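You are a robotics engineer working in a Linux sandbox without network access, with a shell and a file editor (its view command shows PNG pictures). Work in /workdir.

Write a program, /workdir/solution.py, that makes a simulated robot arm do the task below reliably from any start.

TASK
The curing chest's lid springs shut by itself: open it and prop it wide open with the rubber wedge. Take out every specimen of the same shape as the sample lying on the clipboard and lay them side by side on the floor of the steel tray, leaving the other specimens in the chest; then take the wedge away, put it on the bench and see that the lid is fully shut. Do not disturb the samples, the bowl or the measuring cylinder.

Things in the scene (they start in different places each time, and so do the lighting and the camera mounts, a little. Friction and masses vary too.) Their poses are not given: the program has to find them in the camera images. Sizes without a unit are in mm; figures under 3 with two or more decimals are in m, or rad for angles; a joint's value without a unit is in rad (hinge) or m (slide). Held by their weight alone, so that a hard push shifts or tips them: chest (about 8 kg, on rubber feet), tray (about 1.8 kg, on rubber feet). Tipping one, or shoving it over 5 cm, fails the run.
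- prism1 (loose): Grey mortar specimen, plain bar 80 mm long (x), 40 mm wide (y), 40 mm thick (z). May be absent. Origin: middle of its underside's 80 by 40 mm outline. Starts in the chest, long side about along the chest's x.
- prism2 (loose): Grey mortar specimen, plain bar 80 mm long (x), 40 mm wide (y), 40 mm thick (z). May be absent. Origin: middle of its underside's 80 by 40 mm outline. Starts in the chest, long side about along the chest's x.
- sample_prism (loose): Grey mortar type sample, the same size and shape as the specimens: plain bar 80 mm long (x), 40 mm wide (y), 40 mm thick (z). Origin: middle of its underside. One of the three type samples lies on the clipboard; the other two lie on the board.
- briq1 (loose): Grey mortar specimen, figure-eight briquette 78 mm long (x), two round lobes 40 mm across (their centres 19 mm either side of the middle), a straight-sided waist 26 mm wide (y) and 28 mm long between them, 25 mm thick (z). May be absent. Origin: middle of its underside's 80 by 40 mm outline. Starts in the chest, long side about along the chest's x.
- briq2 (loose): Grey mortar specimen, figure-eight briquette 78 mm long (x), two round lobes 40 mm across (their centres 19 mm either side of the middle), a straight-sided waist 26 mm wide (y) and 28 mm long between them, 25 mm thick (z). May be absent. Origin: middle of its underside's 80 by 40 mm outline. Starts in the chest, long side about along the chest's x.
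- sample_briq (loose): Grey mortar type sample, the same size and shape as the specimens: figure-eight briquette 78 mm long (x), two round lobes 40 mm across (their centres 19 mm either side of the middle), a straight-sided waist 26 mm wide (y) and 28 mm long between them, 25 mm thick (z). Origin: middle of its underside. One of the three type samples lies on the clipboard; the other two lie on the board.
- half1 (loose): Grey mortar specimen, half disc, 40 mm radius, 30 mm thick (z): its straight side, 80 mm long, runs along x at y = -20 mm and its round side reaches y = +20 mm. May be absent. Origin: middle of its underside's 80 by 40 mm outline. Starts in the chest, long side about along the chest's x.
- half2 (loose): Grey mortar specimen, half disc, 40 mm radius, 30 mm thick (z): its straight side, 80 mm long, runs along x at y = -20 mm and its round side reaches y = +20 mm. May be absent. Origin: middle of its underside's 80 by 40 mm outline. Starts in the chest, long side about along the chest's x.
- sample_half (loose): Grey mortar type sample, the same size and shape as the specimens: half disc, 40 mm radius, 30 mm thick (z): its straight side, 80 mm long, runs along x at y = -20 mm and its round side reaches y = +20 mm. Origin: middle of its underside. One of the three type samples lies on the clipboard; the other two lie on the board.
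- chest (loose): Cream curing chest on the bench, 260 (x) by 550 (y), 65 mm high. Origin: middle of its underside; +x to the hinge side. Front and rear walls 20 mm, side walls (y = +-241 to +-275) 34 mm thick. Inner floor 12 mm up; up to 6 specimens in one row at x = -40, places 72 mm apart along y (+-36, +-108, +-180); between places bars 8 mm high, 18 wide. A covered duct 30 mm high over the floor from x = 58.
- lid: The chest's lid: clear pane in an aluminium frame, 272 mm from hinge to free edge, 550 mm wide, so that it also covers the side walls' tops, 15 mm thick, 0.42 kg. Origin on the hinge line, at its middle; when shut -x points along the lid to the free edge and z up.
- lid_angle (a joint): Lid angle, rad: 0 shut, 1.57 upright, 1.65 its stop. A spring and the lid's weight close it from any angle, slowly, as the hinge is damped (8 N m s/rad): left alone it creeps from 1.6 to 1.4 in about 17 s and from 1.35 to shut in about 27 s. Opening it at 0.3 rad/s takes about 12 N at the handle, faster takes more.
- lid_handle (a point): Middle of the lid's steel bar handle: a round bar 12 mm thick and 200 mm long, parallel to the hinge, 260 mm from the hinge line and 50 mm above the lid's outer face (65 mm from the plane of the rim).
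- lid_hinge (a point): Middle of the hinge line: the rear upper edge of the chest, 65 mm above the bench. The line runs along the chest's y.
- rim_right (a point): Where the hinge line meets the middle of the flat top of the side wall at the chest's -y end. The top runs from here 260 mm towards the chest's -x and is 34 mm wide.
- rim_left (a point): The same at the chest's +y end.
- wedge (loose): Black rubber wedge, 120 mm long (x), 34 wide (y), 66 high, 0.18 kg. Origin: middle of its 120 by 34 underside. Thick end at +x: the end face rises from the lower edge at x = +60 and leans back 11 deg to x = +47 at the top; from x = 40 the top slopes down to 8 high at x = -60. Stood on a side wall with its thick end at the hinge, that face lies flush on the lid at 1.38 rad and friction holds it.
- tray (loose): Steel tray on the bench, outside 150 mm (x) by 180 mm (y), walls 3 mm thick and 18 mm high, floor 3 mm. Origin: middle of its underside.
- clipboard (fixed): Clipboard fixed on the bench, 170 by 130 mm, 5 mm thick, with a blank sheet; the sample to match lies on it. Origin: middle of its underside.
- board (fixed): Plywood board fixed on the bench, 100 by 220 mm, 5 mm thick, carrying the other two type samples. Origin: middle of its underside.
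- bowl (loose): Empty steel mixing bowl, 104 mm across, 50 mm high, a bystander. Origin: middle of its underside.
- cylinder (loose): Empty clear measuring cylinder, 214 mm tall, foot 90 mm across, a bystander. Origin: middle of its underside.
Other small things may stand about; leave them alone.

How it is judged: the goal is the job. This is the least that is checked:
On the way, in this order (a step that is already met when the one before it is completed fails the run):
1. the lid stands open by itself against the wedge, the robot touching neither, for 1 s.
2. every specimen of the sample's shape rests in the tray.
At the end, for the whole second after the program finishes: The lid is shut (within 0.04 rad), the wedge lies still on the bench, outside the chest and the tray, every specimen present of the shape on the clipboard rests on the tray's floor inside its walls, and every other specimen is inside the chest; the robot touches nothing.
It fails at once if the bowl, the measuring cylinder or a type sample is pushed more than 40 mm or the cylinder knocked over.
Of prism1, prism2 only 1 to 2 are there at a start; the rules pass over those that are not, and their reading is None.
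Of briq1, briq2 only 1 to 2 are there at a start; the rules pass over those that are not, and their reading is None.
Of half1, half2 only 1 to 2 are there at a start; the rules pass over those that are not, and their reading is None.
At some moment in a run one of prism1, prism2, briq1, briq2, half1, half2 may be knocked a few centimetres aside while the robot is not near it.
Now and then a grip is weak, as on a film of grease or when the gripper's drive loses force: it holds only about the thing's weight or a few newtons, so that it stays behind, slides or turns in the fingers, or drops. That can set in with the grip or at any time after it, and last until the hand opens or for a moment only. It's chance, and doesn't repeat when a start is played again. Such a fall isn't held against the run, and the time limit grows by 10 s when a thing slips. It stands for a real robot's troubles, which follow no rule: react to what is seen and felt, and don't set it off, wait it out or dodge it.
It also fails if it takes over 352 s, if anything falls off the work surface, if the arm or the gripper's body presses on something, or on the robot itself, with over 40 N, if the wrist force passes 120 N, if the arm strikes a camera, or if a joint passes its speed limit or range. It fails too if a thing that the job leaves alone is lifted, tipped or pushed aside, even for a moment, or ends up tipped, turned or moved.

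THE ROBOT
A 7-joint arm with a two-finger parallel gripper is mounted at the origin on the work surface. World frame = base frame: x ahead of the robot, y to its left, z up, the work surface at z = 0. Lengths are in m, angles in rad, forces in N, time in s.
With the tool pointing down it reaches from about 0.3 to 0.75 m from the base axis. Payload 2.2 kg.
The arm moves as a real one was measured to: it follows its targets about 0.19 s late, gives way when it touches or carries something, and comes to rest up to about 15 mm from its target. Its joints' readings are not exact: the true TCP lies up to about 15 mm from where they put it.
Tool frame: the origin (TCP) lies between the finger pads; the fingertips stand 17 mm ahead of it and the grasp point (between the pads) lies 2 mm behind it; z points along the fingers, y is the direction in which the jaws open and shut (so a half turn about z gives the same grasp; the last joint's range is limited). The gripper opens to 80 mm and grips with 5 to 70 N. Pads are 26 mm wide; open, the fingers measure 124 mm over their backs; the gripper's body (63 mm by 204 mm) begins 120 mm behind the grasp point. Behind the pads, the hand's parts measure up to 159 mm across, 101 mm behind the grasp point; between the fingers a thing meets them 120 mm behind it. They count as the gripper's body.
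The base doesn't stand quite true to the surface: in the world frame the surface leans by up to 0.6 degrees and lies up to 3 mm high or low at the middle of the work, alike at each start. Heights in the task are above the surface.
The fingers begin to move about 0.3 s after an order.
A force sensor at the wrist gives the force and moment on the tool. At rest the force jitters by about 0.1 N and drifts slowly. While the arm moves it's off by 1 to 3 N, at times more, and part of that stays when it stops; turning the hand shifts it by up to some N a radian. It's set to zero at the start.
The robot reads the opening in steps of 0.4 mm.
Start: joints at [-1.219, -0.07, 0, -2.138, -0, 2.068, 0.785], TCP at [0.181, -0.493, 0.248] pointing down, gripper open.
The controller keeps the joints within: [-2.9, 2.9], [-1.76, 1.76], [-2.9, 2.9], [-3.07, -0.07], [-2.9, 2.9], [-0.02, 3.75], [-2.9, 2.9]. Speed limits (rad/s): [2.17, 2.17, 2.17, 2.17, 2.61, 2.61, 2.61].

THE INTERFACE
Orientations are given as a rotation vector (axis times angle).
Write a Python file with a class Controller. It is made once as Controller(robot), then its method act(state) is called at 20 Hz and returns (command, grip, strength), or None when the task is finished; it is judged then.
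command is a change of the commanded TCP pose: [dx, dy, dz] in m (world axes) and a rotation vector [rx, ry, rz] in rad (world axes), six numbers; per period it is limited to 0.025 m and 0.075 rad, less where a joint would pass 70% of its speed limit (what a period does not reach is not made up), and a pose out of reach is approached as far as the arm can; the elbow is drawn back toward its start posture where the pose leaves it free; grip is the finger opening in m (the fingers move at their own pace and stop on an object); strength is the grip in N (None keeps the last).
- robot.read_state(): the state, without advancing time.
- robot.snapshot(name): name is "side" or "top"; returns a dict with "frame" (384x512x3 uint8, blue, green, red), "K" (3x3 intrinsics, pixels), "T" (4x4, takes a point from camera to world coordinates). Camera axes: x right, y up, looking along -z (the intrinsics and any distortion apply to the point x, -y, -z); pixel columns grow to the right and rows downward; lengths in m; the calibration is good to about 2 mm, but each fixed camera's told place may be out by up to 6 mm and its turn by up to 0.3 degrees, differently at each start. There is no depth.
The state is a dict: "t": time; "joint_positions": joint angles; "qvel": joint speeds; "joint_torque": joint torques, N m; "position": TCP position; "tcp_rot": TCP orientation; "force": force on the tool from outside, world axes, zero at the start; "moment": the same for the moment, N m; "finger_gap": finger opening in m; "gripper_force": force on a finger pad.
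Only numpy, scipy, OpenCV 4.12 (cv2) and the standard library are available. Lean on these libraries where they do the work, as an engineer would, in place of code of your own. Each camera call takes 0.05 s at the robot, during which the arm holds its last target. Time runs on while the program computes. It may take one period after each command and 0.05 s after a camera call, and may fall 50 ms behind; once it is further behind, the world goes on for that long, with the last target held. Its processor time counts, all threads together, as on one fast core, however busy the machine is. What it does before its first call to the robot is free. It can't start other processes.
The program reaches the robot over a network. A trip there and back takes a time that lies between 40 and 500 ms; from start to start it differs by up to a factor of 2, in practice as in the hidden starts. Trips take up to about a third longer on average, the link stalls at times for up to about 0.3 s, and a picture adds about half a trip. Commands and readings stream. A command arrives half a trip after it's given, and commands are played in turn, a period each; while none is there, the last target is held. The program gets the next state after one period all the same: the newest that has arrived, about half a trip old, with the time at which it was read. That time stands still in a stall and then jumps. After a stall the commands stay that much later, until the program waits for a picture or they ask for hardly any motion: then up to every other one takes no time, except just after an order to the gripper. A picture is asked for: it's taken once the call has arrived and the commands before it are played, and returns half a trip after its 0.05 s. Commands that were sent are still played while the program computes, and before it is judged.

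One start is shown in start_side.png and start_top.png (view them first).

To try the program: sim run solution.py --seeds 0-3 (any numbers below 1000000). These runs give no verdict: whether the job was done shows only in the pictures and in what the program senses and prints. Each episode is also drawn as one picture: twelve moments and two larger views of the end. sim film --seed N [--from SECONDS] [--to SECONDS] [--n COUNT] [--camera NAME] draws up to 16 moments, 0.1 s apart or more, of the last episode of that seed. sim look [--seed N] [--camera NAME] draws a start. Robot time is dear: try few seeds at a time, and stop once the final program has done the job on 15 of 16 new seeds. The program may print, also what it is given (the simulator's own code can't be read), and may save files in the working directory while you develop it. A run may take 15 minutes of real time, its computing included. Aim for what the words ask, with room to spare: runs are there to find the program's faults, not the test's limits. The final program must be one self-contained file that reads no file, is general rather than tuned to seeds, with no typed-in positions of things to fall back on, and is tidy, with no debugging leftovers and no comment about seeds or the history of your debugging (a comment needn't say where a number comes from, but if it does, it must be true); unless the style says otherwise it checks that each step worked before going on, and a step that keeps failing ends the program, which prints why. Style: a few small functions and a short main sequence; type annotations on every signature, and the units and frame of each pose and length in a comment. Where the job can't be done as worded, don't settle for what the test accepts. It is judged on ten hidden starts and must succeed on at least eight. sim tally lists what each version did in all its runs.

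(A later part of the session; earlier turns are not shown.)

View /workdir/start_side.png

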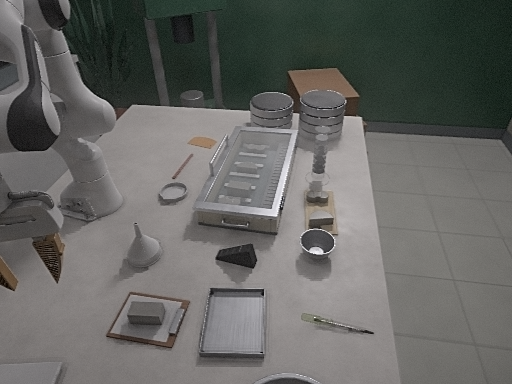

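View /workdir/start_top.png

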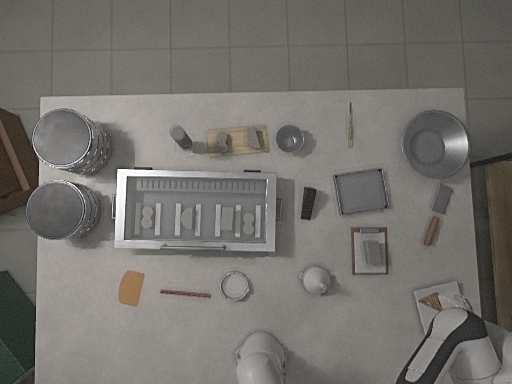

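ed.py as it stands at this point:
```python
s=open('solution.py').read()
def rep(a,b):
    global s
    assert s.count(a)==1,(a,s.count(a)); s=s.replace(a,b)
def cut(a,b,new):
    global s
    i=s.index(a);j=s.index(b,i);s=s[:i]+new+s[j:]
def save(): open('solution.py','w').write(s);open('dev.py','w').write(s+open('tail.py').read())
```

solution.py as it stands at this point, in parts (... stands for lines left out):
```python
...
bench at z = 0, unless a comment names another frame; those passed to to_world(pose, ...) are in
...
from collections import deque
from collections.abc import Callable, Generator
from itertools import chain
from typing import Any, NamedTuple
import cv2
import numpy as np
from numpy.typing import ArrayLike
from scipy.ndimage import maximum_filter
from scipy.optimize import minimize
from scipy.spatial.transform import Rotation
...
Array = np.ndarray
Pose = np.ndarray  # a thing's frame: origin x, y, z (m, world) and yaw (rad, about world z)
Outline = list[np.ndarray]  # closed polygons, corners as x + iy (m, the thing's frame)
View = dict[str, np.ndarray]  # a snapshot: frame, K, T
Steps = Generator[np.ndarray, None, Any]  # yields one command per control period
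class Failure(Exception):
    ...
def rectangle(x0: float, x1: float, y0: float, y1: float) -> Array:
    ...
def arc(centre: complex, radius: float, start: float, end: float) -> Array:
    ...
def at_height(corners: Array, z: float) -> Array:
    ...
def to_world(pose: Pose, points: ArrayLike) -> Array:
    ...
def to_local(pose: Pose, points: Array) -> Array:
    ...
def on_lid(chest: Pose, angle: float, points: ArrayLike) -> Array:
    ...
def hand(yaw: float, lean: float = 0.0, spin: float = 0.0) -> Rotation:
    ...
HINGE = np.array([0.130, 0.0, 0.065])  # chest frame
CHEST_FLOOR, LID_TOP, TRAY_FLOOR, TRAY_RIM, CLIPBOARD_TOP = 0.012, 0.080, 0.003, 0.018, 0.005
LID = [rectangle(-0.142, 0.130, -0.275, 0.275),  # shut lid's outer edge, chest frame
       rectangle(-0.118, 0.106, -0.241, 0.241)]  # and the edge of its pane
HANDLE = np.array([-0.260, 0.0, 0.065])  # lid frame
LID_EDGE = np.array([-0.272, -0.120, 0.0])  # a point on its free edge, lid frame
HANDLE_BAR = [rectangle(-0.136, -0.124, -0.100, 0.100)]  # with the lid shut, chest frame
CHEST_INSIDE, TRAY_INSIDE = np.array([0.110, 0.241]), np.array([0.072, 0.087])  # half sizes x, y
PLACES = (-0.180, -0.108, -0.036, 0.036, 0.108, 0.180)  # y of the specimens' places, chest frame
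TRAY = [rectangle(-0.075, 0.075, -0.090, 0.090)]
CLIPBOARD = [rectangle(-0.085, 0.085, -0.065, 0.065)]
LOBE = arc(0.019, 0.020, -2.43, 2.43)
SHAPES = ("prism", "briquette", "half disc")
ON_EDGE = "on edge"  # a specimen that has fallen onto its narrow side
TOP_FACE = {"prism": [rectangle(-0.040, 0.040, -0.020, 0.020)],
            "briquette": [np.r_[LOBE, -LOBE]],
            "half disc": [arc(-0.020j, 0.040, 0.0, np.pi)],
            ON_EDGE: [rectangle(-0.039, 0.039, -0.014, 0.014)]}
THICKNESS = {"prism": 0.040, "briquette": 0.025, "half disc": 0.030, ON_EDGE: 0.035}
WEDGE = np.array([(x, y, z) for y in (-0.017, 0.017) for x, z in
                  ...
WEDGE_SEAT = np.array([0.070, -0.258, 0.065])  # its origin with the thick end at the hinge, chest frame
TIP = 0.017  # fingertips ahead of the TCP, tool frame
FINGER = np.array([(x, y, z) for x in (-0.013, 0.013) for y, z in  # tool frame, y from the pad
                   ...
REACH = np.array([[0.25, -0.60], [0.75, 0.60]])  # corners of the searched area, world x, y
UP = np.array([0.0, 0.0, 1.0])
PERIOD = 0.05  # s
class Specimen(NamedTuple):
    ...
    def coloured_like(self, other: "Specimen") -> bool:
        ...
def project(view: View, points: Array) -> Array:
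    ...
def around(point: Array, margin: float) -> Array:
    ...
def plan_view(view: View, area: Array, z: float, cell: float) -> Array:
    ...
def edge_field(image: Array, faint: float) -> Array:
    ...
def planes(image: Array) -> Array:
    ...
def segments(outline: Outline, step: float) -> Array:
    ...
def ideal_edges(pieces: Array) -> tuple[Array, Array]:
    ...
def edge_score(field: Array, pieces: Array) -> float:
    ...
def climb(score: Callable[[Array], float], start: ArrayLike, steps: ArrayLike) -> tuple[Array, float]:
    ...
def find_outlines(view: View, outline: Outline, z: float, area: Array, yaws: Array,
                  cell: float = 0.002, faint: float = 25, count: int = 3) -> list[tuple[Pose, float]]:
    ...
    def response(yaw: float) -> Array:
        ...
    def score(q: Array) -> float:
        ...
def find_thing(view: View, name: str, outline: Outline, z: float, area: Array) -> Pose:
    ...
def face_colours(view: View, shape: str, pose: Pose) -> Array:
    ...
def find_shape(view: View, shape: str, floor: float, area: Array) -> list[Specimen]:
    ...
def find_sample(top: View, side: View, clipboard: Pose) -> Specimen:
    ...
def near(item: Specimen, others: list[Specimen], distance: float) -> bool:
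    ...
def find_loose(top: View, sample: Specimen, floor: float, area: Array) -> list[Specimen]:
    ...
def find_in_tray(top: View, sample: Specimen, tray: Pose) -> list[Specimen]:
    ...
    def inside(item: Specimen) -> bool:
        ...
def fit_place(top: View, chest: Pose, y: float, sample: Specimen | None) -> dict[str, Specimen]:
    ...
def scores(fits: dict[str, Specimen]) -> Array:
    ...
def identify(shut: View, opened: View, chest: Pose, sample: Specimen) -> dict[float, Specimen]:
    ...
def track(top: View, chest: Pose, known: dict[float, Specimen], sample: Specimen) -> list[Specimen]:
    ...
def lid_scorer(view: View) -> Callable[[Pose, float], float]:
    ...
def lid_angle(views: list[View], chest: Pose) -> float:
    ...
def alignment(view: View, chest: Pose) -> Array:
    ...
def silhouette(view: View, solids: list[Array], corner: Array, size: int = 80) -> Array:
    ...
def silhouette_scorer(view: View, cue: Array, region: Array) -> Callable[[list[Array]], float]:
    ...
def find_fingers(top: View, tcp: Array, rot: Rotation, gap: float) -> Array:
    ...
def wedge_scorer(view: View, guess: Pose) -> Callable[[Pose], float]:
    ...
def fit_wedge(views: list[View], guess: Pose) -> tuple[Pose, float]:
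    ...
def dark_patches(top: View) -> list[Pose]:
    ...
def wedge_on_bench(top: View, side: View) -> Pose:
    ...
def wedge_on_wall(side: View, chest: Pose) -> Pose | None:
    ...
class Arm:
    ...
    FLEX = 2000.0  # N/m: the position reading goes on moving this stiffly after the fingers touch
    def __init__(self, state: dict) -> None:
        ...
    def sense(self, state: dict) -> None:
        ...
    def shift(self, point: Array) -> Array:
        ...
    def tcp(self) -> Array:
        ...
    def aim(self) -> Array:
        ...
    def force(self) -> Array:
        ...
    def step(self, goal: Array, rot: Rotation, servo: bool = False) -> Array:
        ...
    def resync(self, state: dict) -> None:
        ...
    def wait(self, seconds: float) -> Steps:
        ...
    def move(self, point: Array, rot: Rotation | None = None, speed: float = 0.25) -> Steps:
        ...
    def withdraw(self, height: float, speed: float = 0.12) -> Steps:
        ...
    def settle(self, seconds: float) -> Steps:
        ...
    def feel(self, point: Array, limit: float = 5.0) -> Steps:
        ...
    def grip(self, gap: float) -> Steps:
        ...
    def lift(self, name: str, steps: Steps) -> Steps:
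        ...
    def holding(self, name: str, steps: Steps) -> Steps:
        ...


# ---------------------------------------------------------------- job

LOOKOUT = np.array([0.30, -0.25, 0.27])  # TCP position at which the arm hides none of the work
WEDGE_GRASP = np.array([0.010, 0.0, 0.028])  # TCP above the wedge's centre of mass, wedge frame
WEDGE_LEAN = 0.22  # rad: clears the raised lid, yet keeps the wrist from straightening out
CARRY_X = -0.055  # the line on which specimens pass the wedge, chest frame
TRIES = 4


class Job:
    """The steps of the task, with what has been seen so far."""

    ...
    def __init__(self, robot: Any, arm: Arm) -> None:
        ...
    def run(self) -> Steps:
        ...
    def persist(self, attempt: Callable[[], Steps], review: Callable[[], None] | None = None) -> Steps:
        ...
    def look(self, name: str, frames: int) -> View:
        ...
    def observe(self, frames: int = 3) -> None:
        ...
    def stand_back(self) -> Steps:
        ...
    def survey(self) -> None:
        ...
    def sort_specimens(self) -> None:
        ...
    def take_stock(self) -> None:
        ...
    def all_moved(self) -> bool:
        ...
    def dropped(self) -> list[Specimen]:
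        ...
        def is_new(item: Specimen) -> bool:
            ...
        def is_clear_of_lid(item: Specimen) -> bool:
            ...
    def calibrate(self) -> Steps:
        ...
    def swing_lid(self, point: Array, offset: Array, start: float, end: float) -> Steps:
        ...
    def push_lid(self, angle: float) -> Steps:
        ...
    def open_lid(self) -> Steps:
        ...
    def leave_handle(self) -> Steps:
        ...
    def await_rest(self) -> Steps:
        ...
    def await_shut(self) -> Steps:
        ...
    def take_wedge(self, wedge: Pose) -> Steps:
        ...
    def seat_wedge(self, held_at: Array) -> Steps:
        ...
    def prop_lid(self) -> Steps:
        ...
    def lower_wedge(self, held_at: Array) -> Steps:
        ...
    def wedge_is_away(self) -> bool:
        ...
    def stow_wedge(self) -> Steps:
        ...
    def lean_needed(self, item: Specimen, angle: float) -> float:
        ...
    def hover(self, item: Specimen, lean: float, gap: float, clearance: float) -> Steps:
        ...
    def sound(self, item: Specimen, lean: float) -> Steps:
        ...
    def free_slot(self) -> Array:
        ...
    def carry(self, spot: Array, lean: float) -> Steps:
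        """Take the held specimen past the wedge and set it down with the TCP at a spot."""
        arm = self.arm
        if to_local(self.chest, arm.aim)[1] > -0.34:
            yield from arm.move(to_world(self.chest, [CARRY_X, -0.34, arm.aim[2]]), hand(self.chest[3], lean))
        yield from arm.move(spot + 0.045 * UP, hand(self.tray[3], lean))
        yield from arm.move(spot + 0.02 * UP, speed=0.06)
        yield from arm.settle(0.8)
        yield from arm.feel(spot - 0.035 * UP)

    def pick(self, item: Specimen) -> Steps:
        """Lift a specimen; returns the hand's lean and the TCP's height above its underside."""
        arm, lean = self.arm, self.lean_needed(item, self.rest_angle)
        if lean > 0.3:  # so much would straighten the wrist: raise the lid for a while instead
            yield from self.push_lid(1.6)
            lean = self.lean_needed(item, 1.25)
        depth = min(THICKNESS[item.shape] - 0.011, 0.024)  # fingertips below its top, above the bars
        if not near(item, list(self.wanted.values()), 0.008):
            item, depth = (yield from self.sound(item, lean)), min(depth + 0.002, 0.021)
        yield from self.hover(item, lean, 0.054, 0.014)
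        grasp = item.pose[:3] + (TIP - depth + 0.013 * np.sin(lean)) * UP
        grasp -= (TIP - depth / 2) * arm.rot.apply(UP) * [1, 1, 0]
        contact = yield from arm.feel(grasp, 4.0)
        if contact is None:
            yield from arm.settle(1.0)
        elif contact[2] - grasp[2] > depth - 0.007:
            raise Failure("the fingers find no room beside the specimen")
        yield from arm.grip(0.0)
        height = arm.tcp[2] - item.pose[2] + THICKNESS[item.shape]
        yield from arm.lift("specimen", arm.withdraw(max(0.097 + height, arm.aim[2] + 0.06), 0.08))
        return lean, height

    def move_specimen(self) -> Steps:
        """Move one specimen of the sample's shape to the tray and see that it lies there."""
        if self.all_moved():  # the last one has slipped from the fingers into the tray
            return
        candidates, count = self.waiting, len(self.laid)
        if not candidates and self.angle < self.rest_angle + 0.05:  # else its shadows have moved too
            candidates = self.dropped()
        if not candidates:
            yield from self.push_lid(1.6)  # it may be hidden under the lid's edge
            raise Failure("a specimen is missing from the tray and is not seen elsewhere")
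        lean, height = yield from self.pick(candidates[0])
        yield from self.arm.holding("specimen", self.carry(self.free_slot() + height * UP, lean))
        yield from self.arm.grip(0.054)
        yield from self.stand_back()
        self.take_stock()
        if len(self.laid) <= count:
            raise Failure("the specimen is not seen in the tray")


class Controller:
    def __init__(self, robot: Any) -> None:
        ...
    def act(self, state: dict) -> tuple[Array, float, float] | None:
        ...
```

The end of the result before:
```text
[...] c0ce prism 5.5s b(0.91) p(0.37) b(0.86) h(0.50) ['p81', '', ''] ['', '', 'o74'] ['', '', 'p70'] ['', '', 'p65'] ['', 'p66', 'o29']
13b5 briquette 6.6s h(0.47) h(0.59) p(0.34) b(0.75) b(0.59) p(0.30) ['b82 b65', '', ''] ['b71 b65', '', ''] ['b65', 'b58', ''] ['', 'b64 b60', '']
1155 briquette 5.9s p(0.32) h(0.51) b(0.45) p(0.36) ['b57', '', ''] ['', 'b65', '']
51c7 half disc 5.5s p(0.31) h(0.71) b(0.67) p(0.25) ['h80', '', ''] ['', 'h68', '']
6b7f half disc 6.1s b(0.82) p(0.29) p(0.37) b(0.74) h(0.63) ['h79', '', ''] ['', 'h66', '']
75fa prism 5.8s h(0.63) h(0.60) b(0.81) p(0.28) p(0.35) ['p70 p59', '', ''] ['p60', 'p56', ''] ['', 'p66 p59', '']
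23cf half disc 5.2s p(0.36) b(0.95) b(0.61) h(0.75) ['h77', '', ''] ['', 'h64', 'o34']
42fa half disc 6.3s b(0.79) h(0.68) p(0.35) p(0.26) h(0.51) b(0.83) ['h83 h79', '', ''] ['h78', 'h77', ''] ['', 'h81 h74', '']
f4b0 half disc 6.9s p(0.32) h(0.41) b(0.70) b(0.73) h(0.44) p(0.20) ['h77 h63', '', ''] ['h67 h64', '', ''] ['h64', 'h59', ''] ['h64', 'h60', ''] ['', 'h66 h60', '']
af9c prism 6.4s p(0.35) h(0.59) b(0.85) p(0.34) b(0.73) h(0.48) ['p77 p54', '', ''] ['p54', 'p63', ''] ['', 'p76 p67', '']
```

```bash
cd /workdir; awk 'length>110' solution.py; time sim run solution.py --seeds 100-103
```

```text
seed 100: ran (205.36 s, 16.27 s of it while the program computed)
  peaks (forces smoothed over 0.04 s; joint_speed as a share of its limit): {'wrist_N': 26.58, 'joint_speed': 0.69}
  printed:
    Trying again: the fingers find no room beside the specimen.
    Trying again: no specimen is felt where one is seen.
    Trying again: no specimen is felt where one is seen.
    Stopped: the fingers find no room beside the specimen.
seed 101: ran (193.57 s, 11.86 s of it while the program computed)
  peaks (forces smoothed over 0.04 s; joint_speed as a share of its limit): {'wrist_N': 16.71, 'joint_speed': 0.51}
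  printed:
    Done: 2 x prism in the tray; the wedge held the lid at 1.23 rad.
seed 102: ran (168.46 s, 11.16 s of it while the program computed)
  peaks (forces smoothed over 0.04 s; joint_speed as a share of its limit): {'wrist_N': 16.43, 'joint_speed': 0.5}
  printed:
    Done: 1 x briquette in the tray; the wedge held the lid at 1.28 rad.
seed 103: ran (199.22 s, 13.01 s of it while the program computed)
  peaks (forces smoothed over 0.04 s; joint_speed as a share of its limit): {'wrist_N': 15.29, 'joint_speed': 0.52}
  printed:
    Done: 2 x prism in the tray; the wedge held the lid at 1.06 rad.
seed 100 drawn, picture: /workdir/pics/film_44_100.png
seed 101 drawn, picture: /workdir/pics/film_44_101.png
seed 102 drawn, picture: /workdir/pics/film_44_102.png
seed 103 drawn, picture: /workdir/pics/film_44_103.png
4 run

real	9m45.461s
user	0m0.065s
sys	0m0.031s
```

View /workdir/pics/film_44_100.png

```bash
cd /workdir; sim film --seed 100 --from 100 --to 190 --n 16
```

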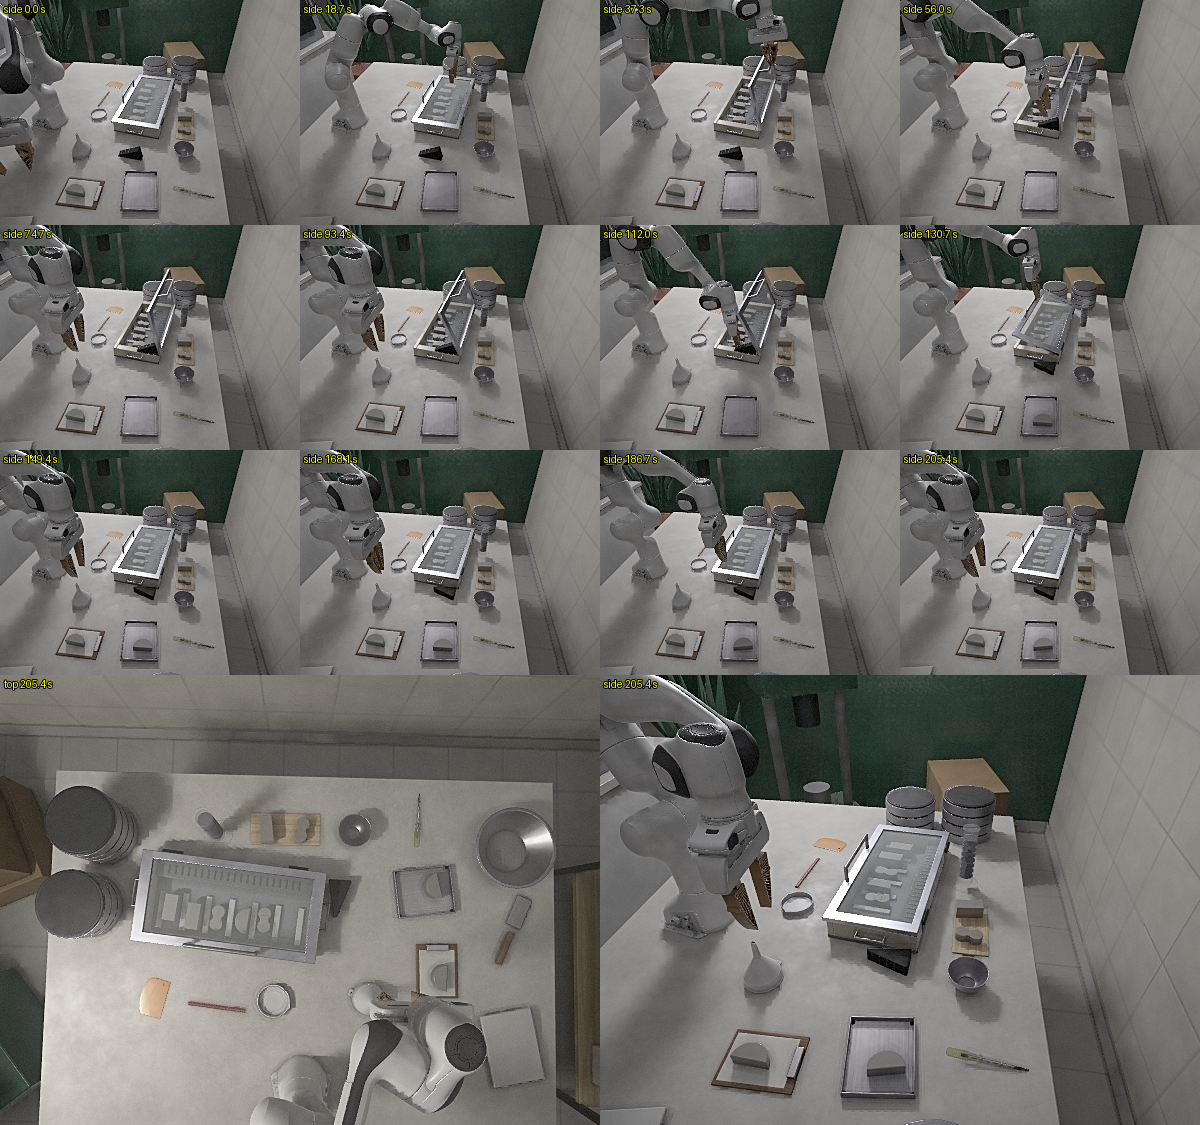

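```text
picture: /workdir/pics/part_3_100.png
```

```bash
cd /workdir; f=$(sim film --seed 100 --from 108.5 --to 114.5 --n 16 | cut -d' ' -f2);  python3 -c "
import cv2,numpy as np
im=cv2.imread('$f');x,y=112,85;T=[cv2.resize(im[i//4*225+y:i//4*225+y+70,i%4*300+x:i%4*300+x+70],None,fx=5,fy=5,interpolation=cv2.INTER_CUBIC) for i in range(16)]
cv2.imwrite('a.png',cv2.convertScaleAbs(np.vstack([np.hstack(T[i:i+4]) for i in range(0,16,4)]),alpha=1.5))"
```

View /workdir/a.png

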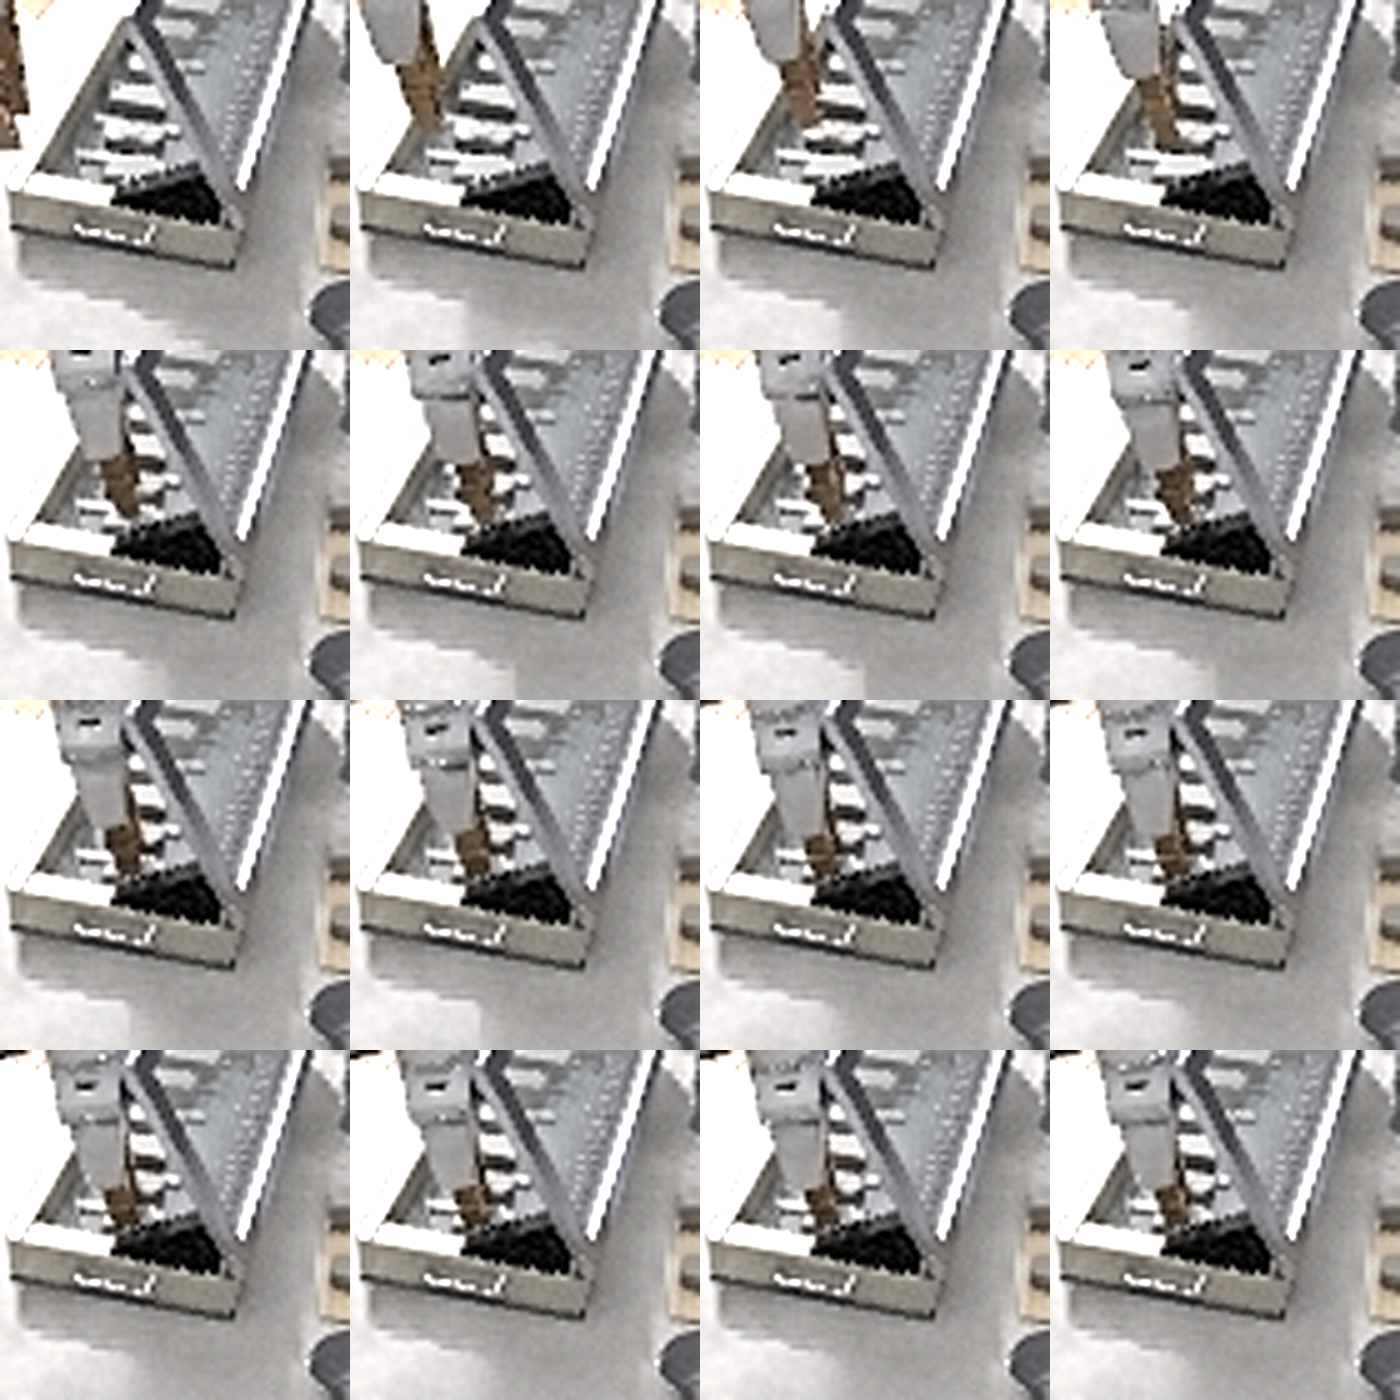

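```bash
cd /workdir; f=$(sim film --seed 100 --from 115 --to 119.5 --n 16 | cut -d' ' -f2);  python3 -c "
import cv2,numpy as np
im=cv2.imread('$f');x,y=100,85;T=[cv2.resize(im[i//4*225+y:i//4*225+y+80,i%4*300+x:i%4*300+x+80],None,fx=4,fy=4,interpolation=cv2.INTER_CUBIC) for i in range(16)]
cv2.imwrite('a.png',cv2.convertScaleAbs(np.vstack([np.hstack(T[i:i+4]) for i in range(0,16,4)]),alpha=1.3))"
```

View /workdir/a.png

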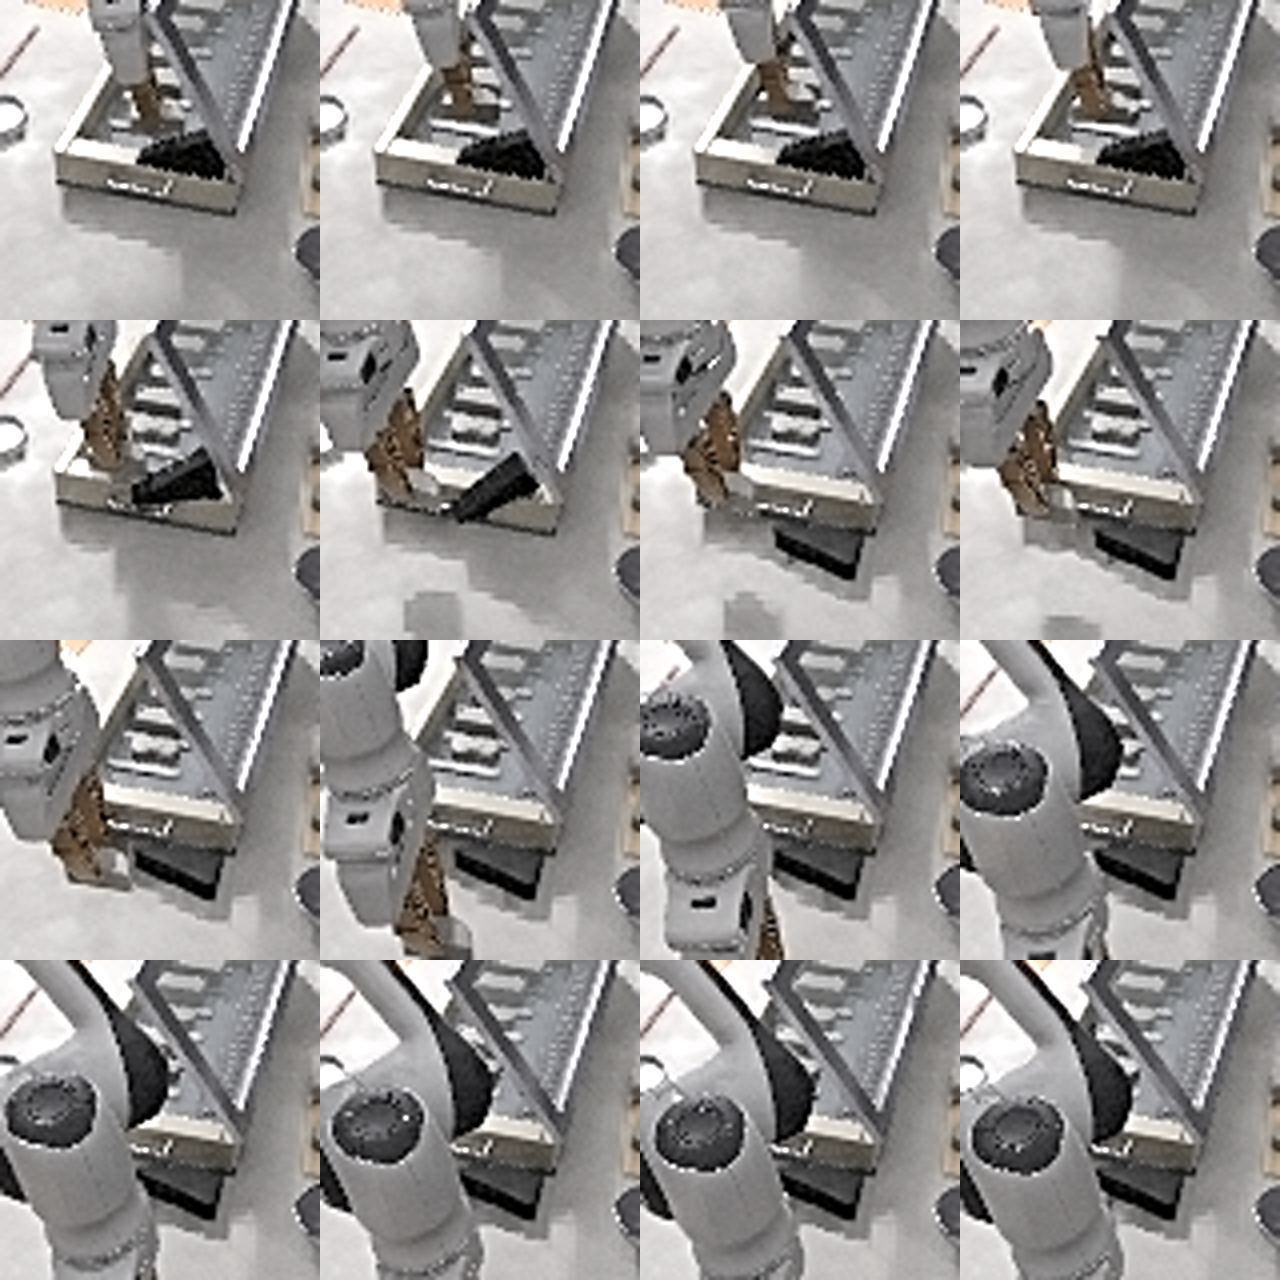

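```bash
cd /workdir; python3 - <<'E'
from ed import *
rep('CARRY_X = -0.055','CARRY_X = -0.080')
rep('0.097 + height','0.110 + height')
cut('        if to_local(self.chest, arm.aim)[1] > -0.34:','        yield from arm.move(spot + 0.045','''        for y in (-0.18, -0.35):  # either side of the wedge, chest frame
            if to_local(self.chest, arm.aim)[1] > y - 0.05:
                yield from arm.move(to_world(self.chest, [CARRY_X, y, arm.aim[2]]), hand(self.chest[3], lean))
''')
rep('''        candidates, count = self.waiting''','''        if self.angle < self.rest_angle - 0.1:
            raise Failure("the wedge no longer holds the lid")
        candidates, count = self.waiting''')
save()
E
time sim run solution.py --seeds 200-203;  sim run solution.py --seeds 204-207
```

```text
seed 200: ran (193.09 s, 11.11 s of it while the program computed)
  peaks (forces smoothed over 0.04 s; joint_speed as a share of its limit): {'wrist_N': 15.5, 'joint_speed': 0.52}
  printed:
    Done: 2 x briquette in the tray; the wedge held the lid at 1.10 rad.
seed 201: ran (165.32 s, 12.83 s of it while the program computed)
  peaks (forces smoothed over 0.04 s; joint_speed as a share of its limit): {'wrist_N': 15.52, 'joint_speed': 0.55}
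  printed:
    Done: 1 x prism in the tray; the wedge held the lid at 1.24 rad.
seed 202: ran (171.01 s, 10.7 s of it while the program computed)
  peaks (forces smoothed over 0.04 s; joint_speed as a share of its limit): {'wrist_N': 15.78, 'joint_speed': 0.53}
  printed:
    Done: 1 x briquette in the tray; the wedge held the lid at 1.19 rad.
seed 203: ran (195.79 s, 11.39 s of it while the program computed)
  peaks (forces smoothed over 0.04 s; joint_speed as a share of its limit): {'wrist_N': 15.59, 'joint_speed': 0.51}
  printed:
    Trying again: the grip on the specimen gave way.
    Done: 1 x half disc in the tray; the wedge held the lid at 1.07 rad.
seed 200 drawn, picture: /workdir/pics/film_48_200.png
seed 201 drawn, picture: /workdir/pics/film_48_201.png
seed 202 drawn, picture: /workdir/pics/film_48_202.png
seed 203 drawn, picture: /workdir/pics/film_48_203.png
4 run
seed 204: ran (183.05 s, 9.5 s of it while the program computed)
  peaks (forces smoothed over 0.04 s; joint_speed as a share of its limit): {'wrist_N': 15.43, 'joint_speed': 0.51}
  printed:
    Done: 1 x prism in the tray; the wedge held the lid at 1.16 rad.
seed 205: ran (174.92 s, 12.85 s of it while the program computed)
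  peaks (forces smoothed over 0.04 s; joint_speed as a share of its limit): {'wrist_N': 15.88, 'joint_speed': 0.51}
  printed:
    Done: 1 x briquette in the tray; the wedge held the lid at 1.07 rad.
seed 206: ran (177.23 s, 8.26 s of it while the program computed)
  peaks (forces smoothed over 0.04 s; joint_speed as a share of its limit): {'wrist_N': 15.14, 'joint_speed': 0.51}
  printed:
    Done: 1 x prism in the tray; the wedge held the lid at 1.05 rad.
seed 207: ran (173.1 s, 9.2 s of it while the program computed)
  peaks (forces smoothed over 0.04 s; joint_speed as a share of its limit): {'wrist_N': 15.79, 'joint_speed': 0.54}
  printed:
    Trying again: the grip on the wedge gave way.
    Done: 1 x prism in the tray; the wedge held the lid at 1.33 rad.
seed 204 drawn, picture: /workdir/pics/film_52_204.png
seed 205 drawn, picture: /workdir/pics/film_52_205.png
seed 206 drawn, picture: /workdir/pics/film_52_206.png
seed 207 drawn, picture: /workdir/pics/film_52_207.png
4 run

real	10m41.219s
user	0m0.077s
sys	0m0.014s
```

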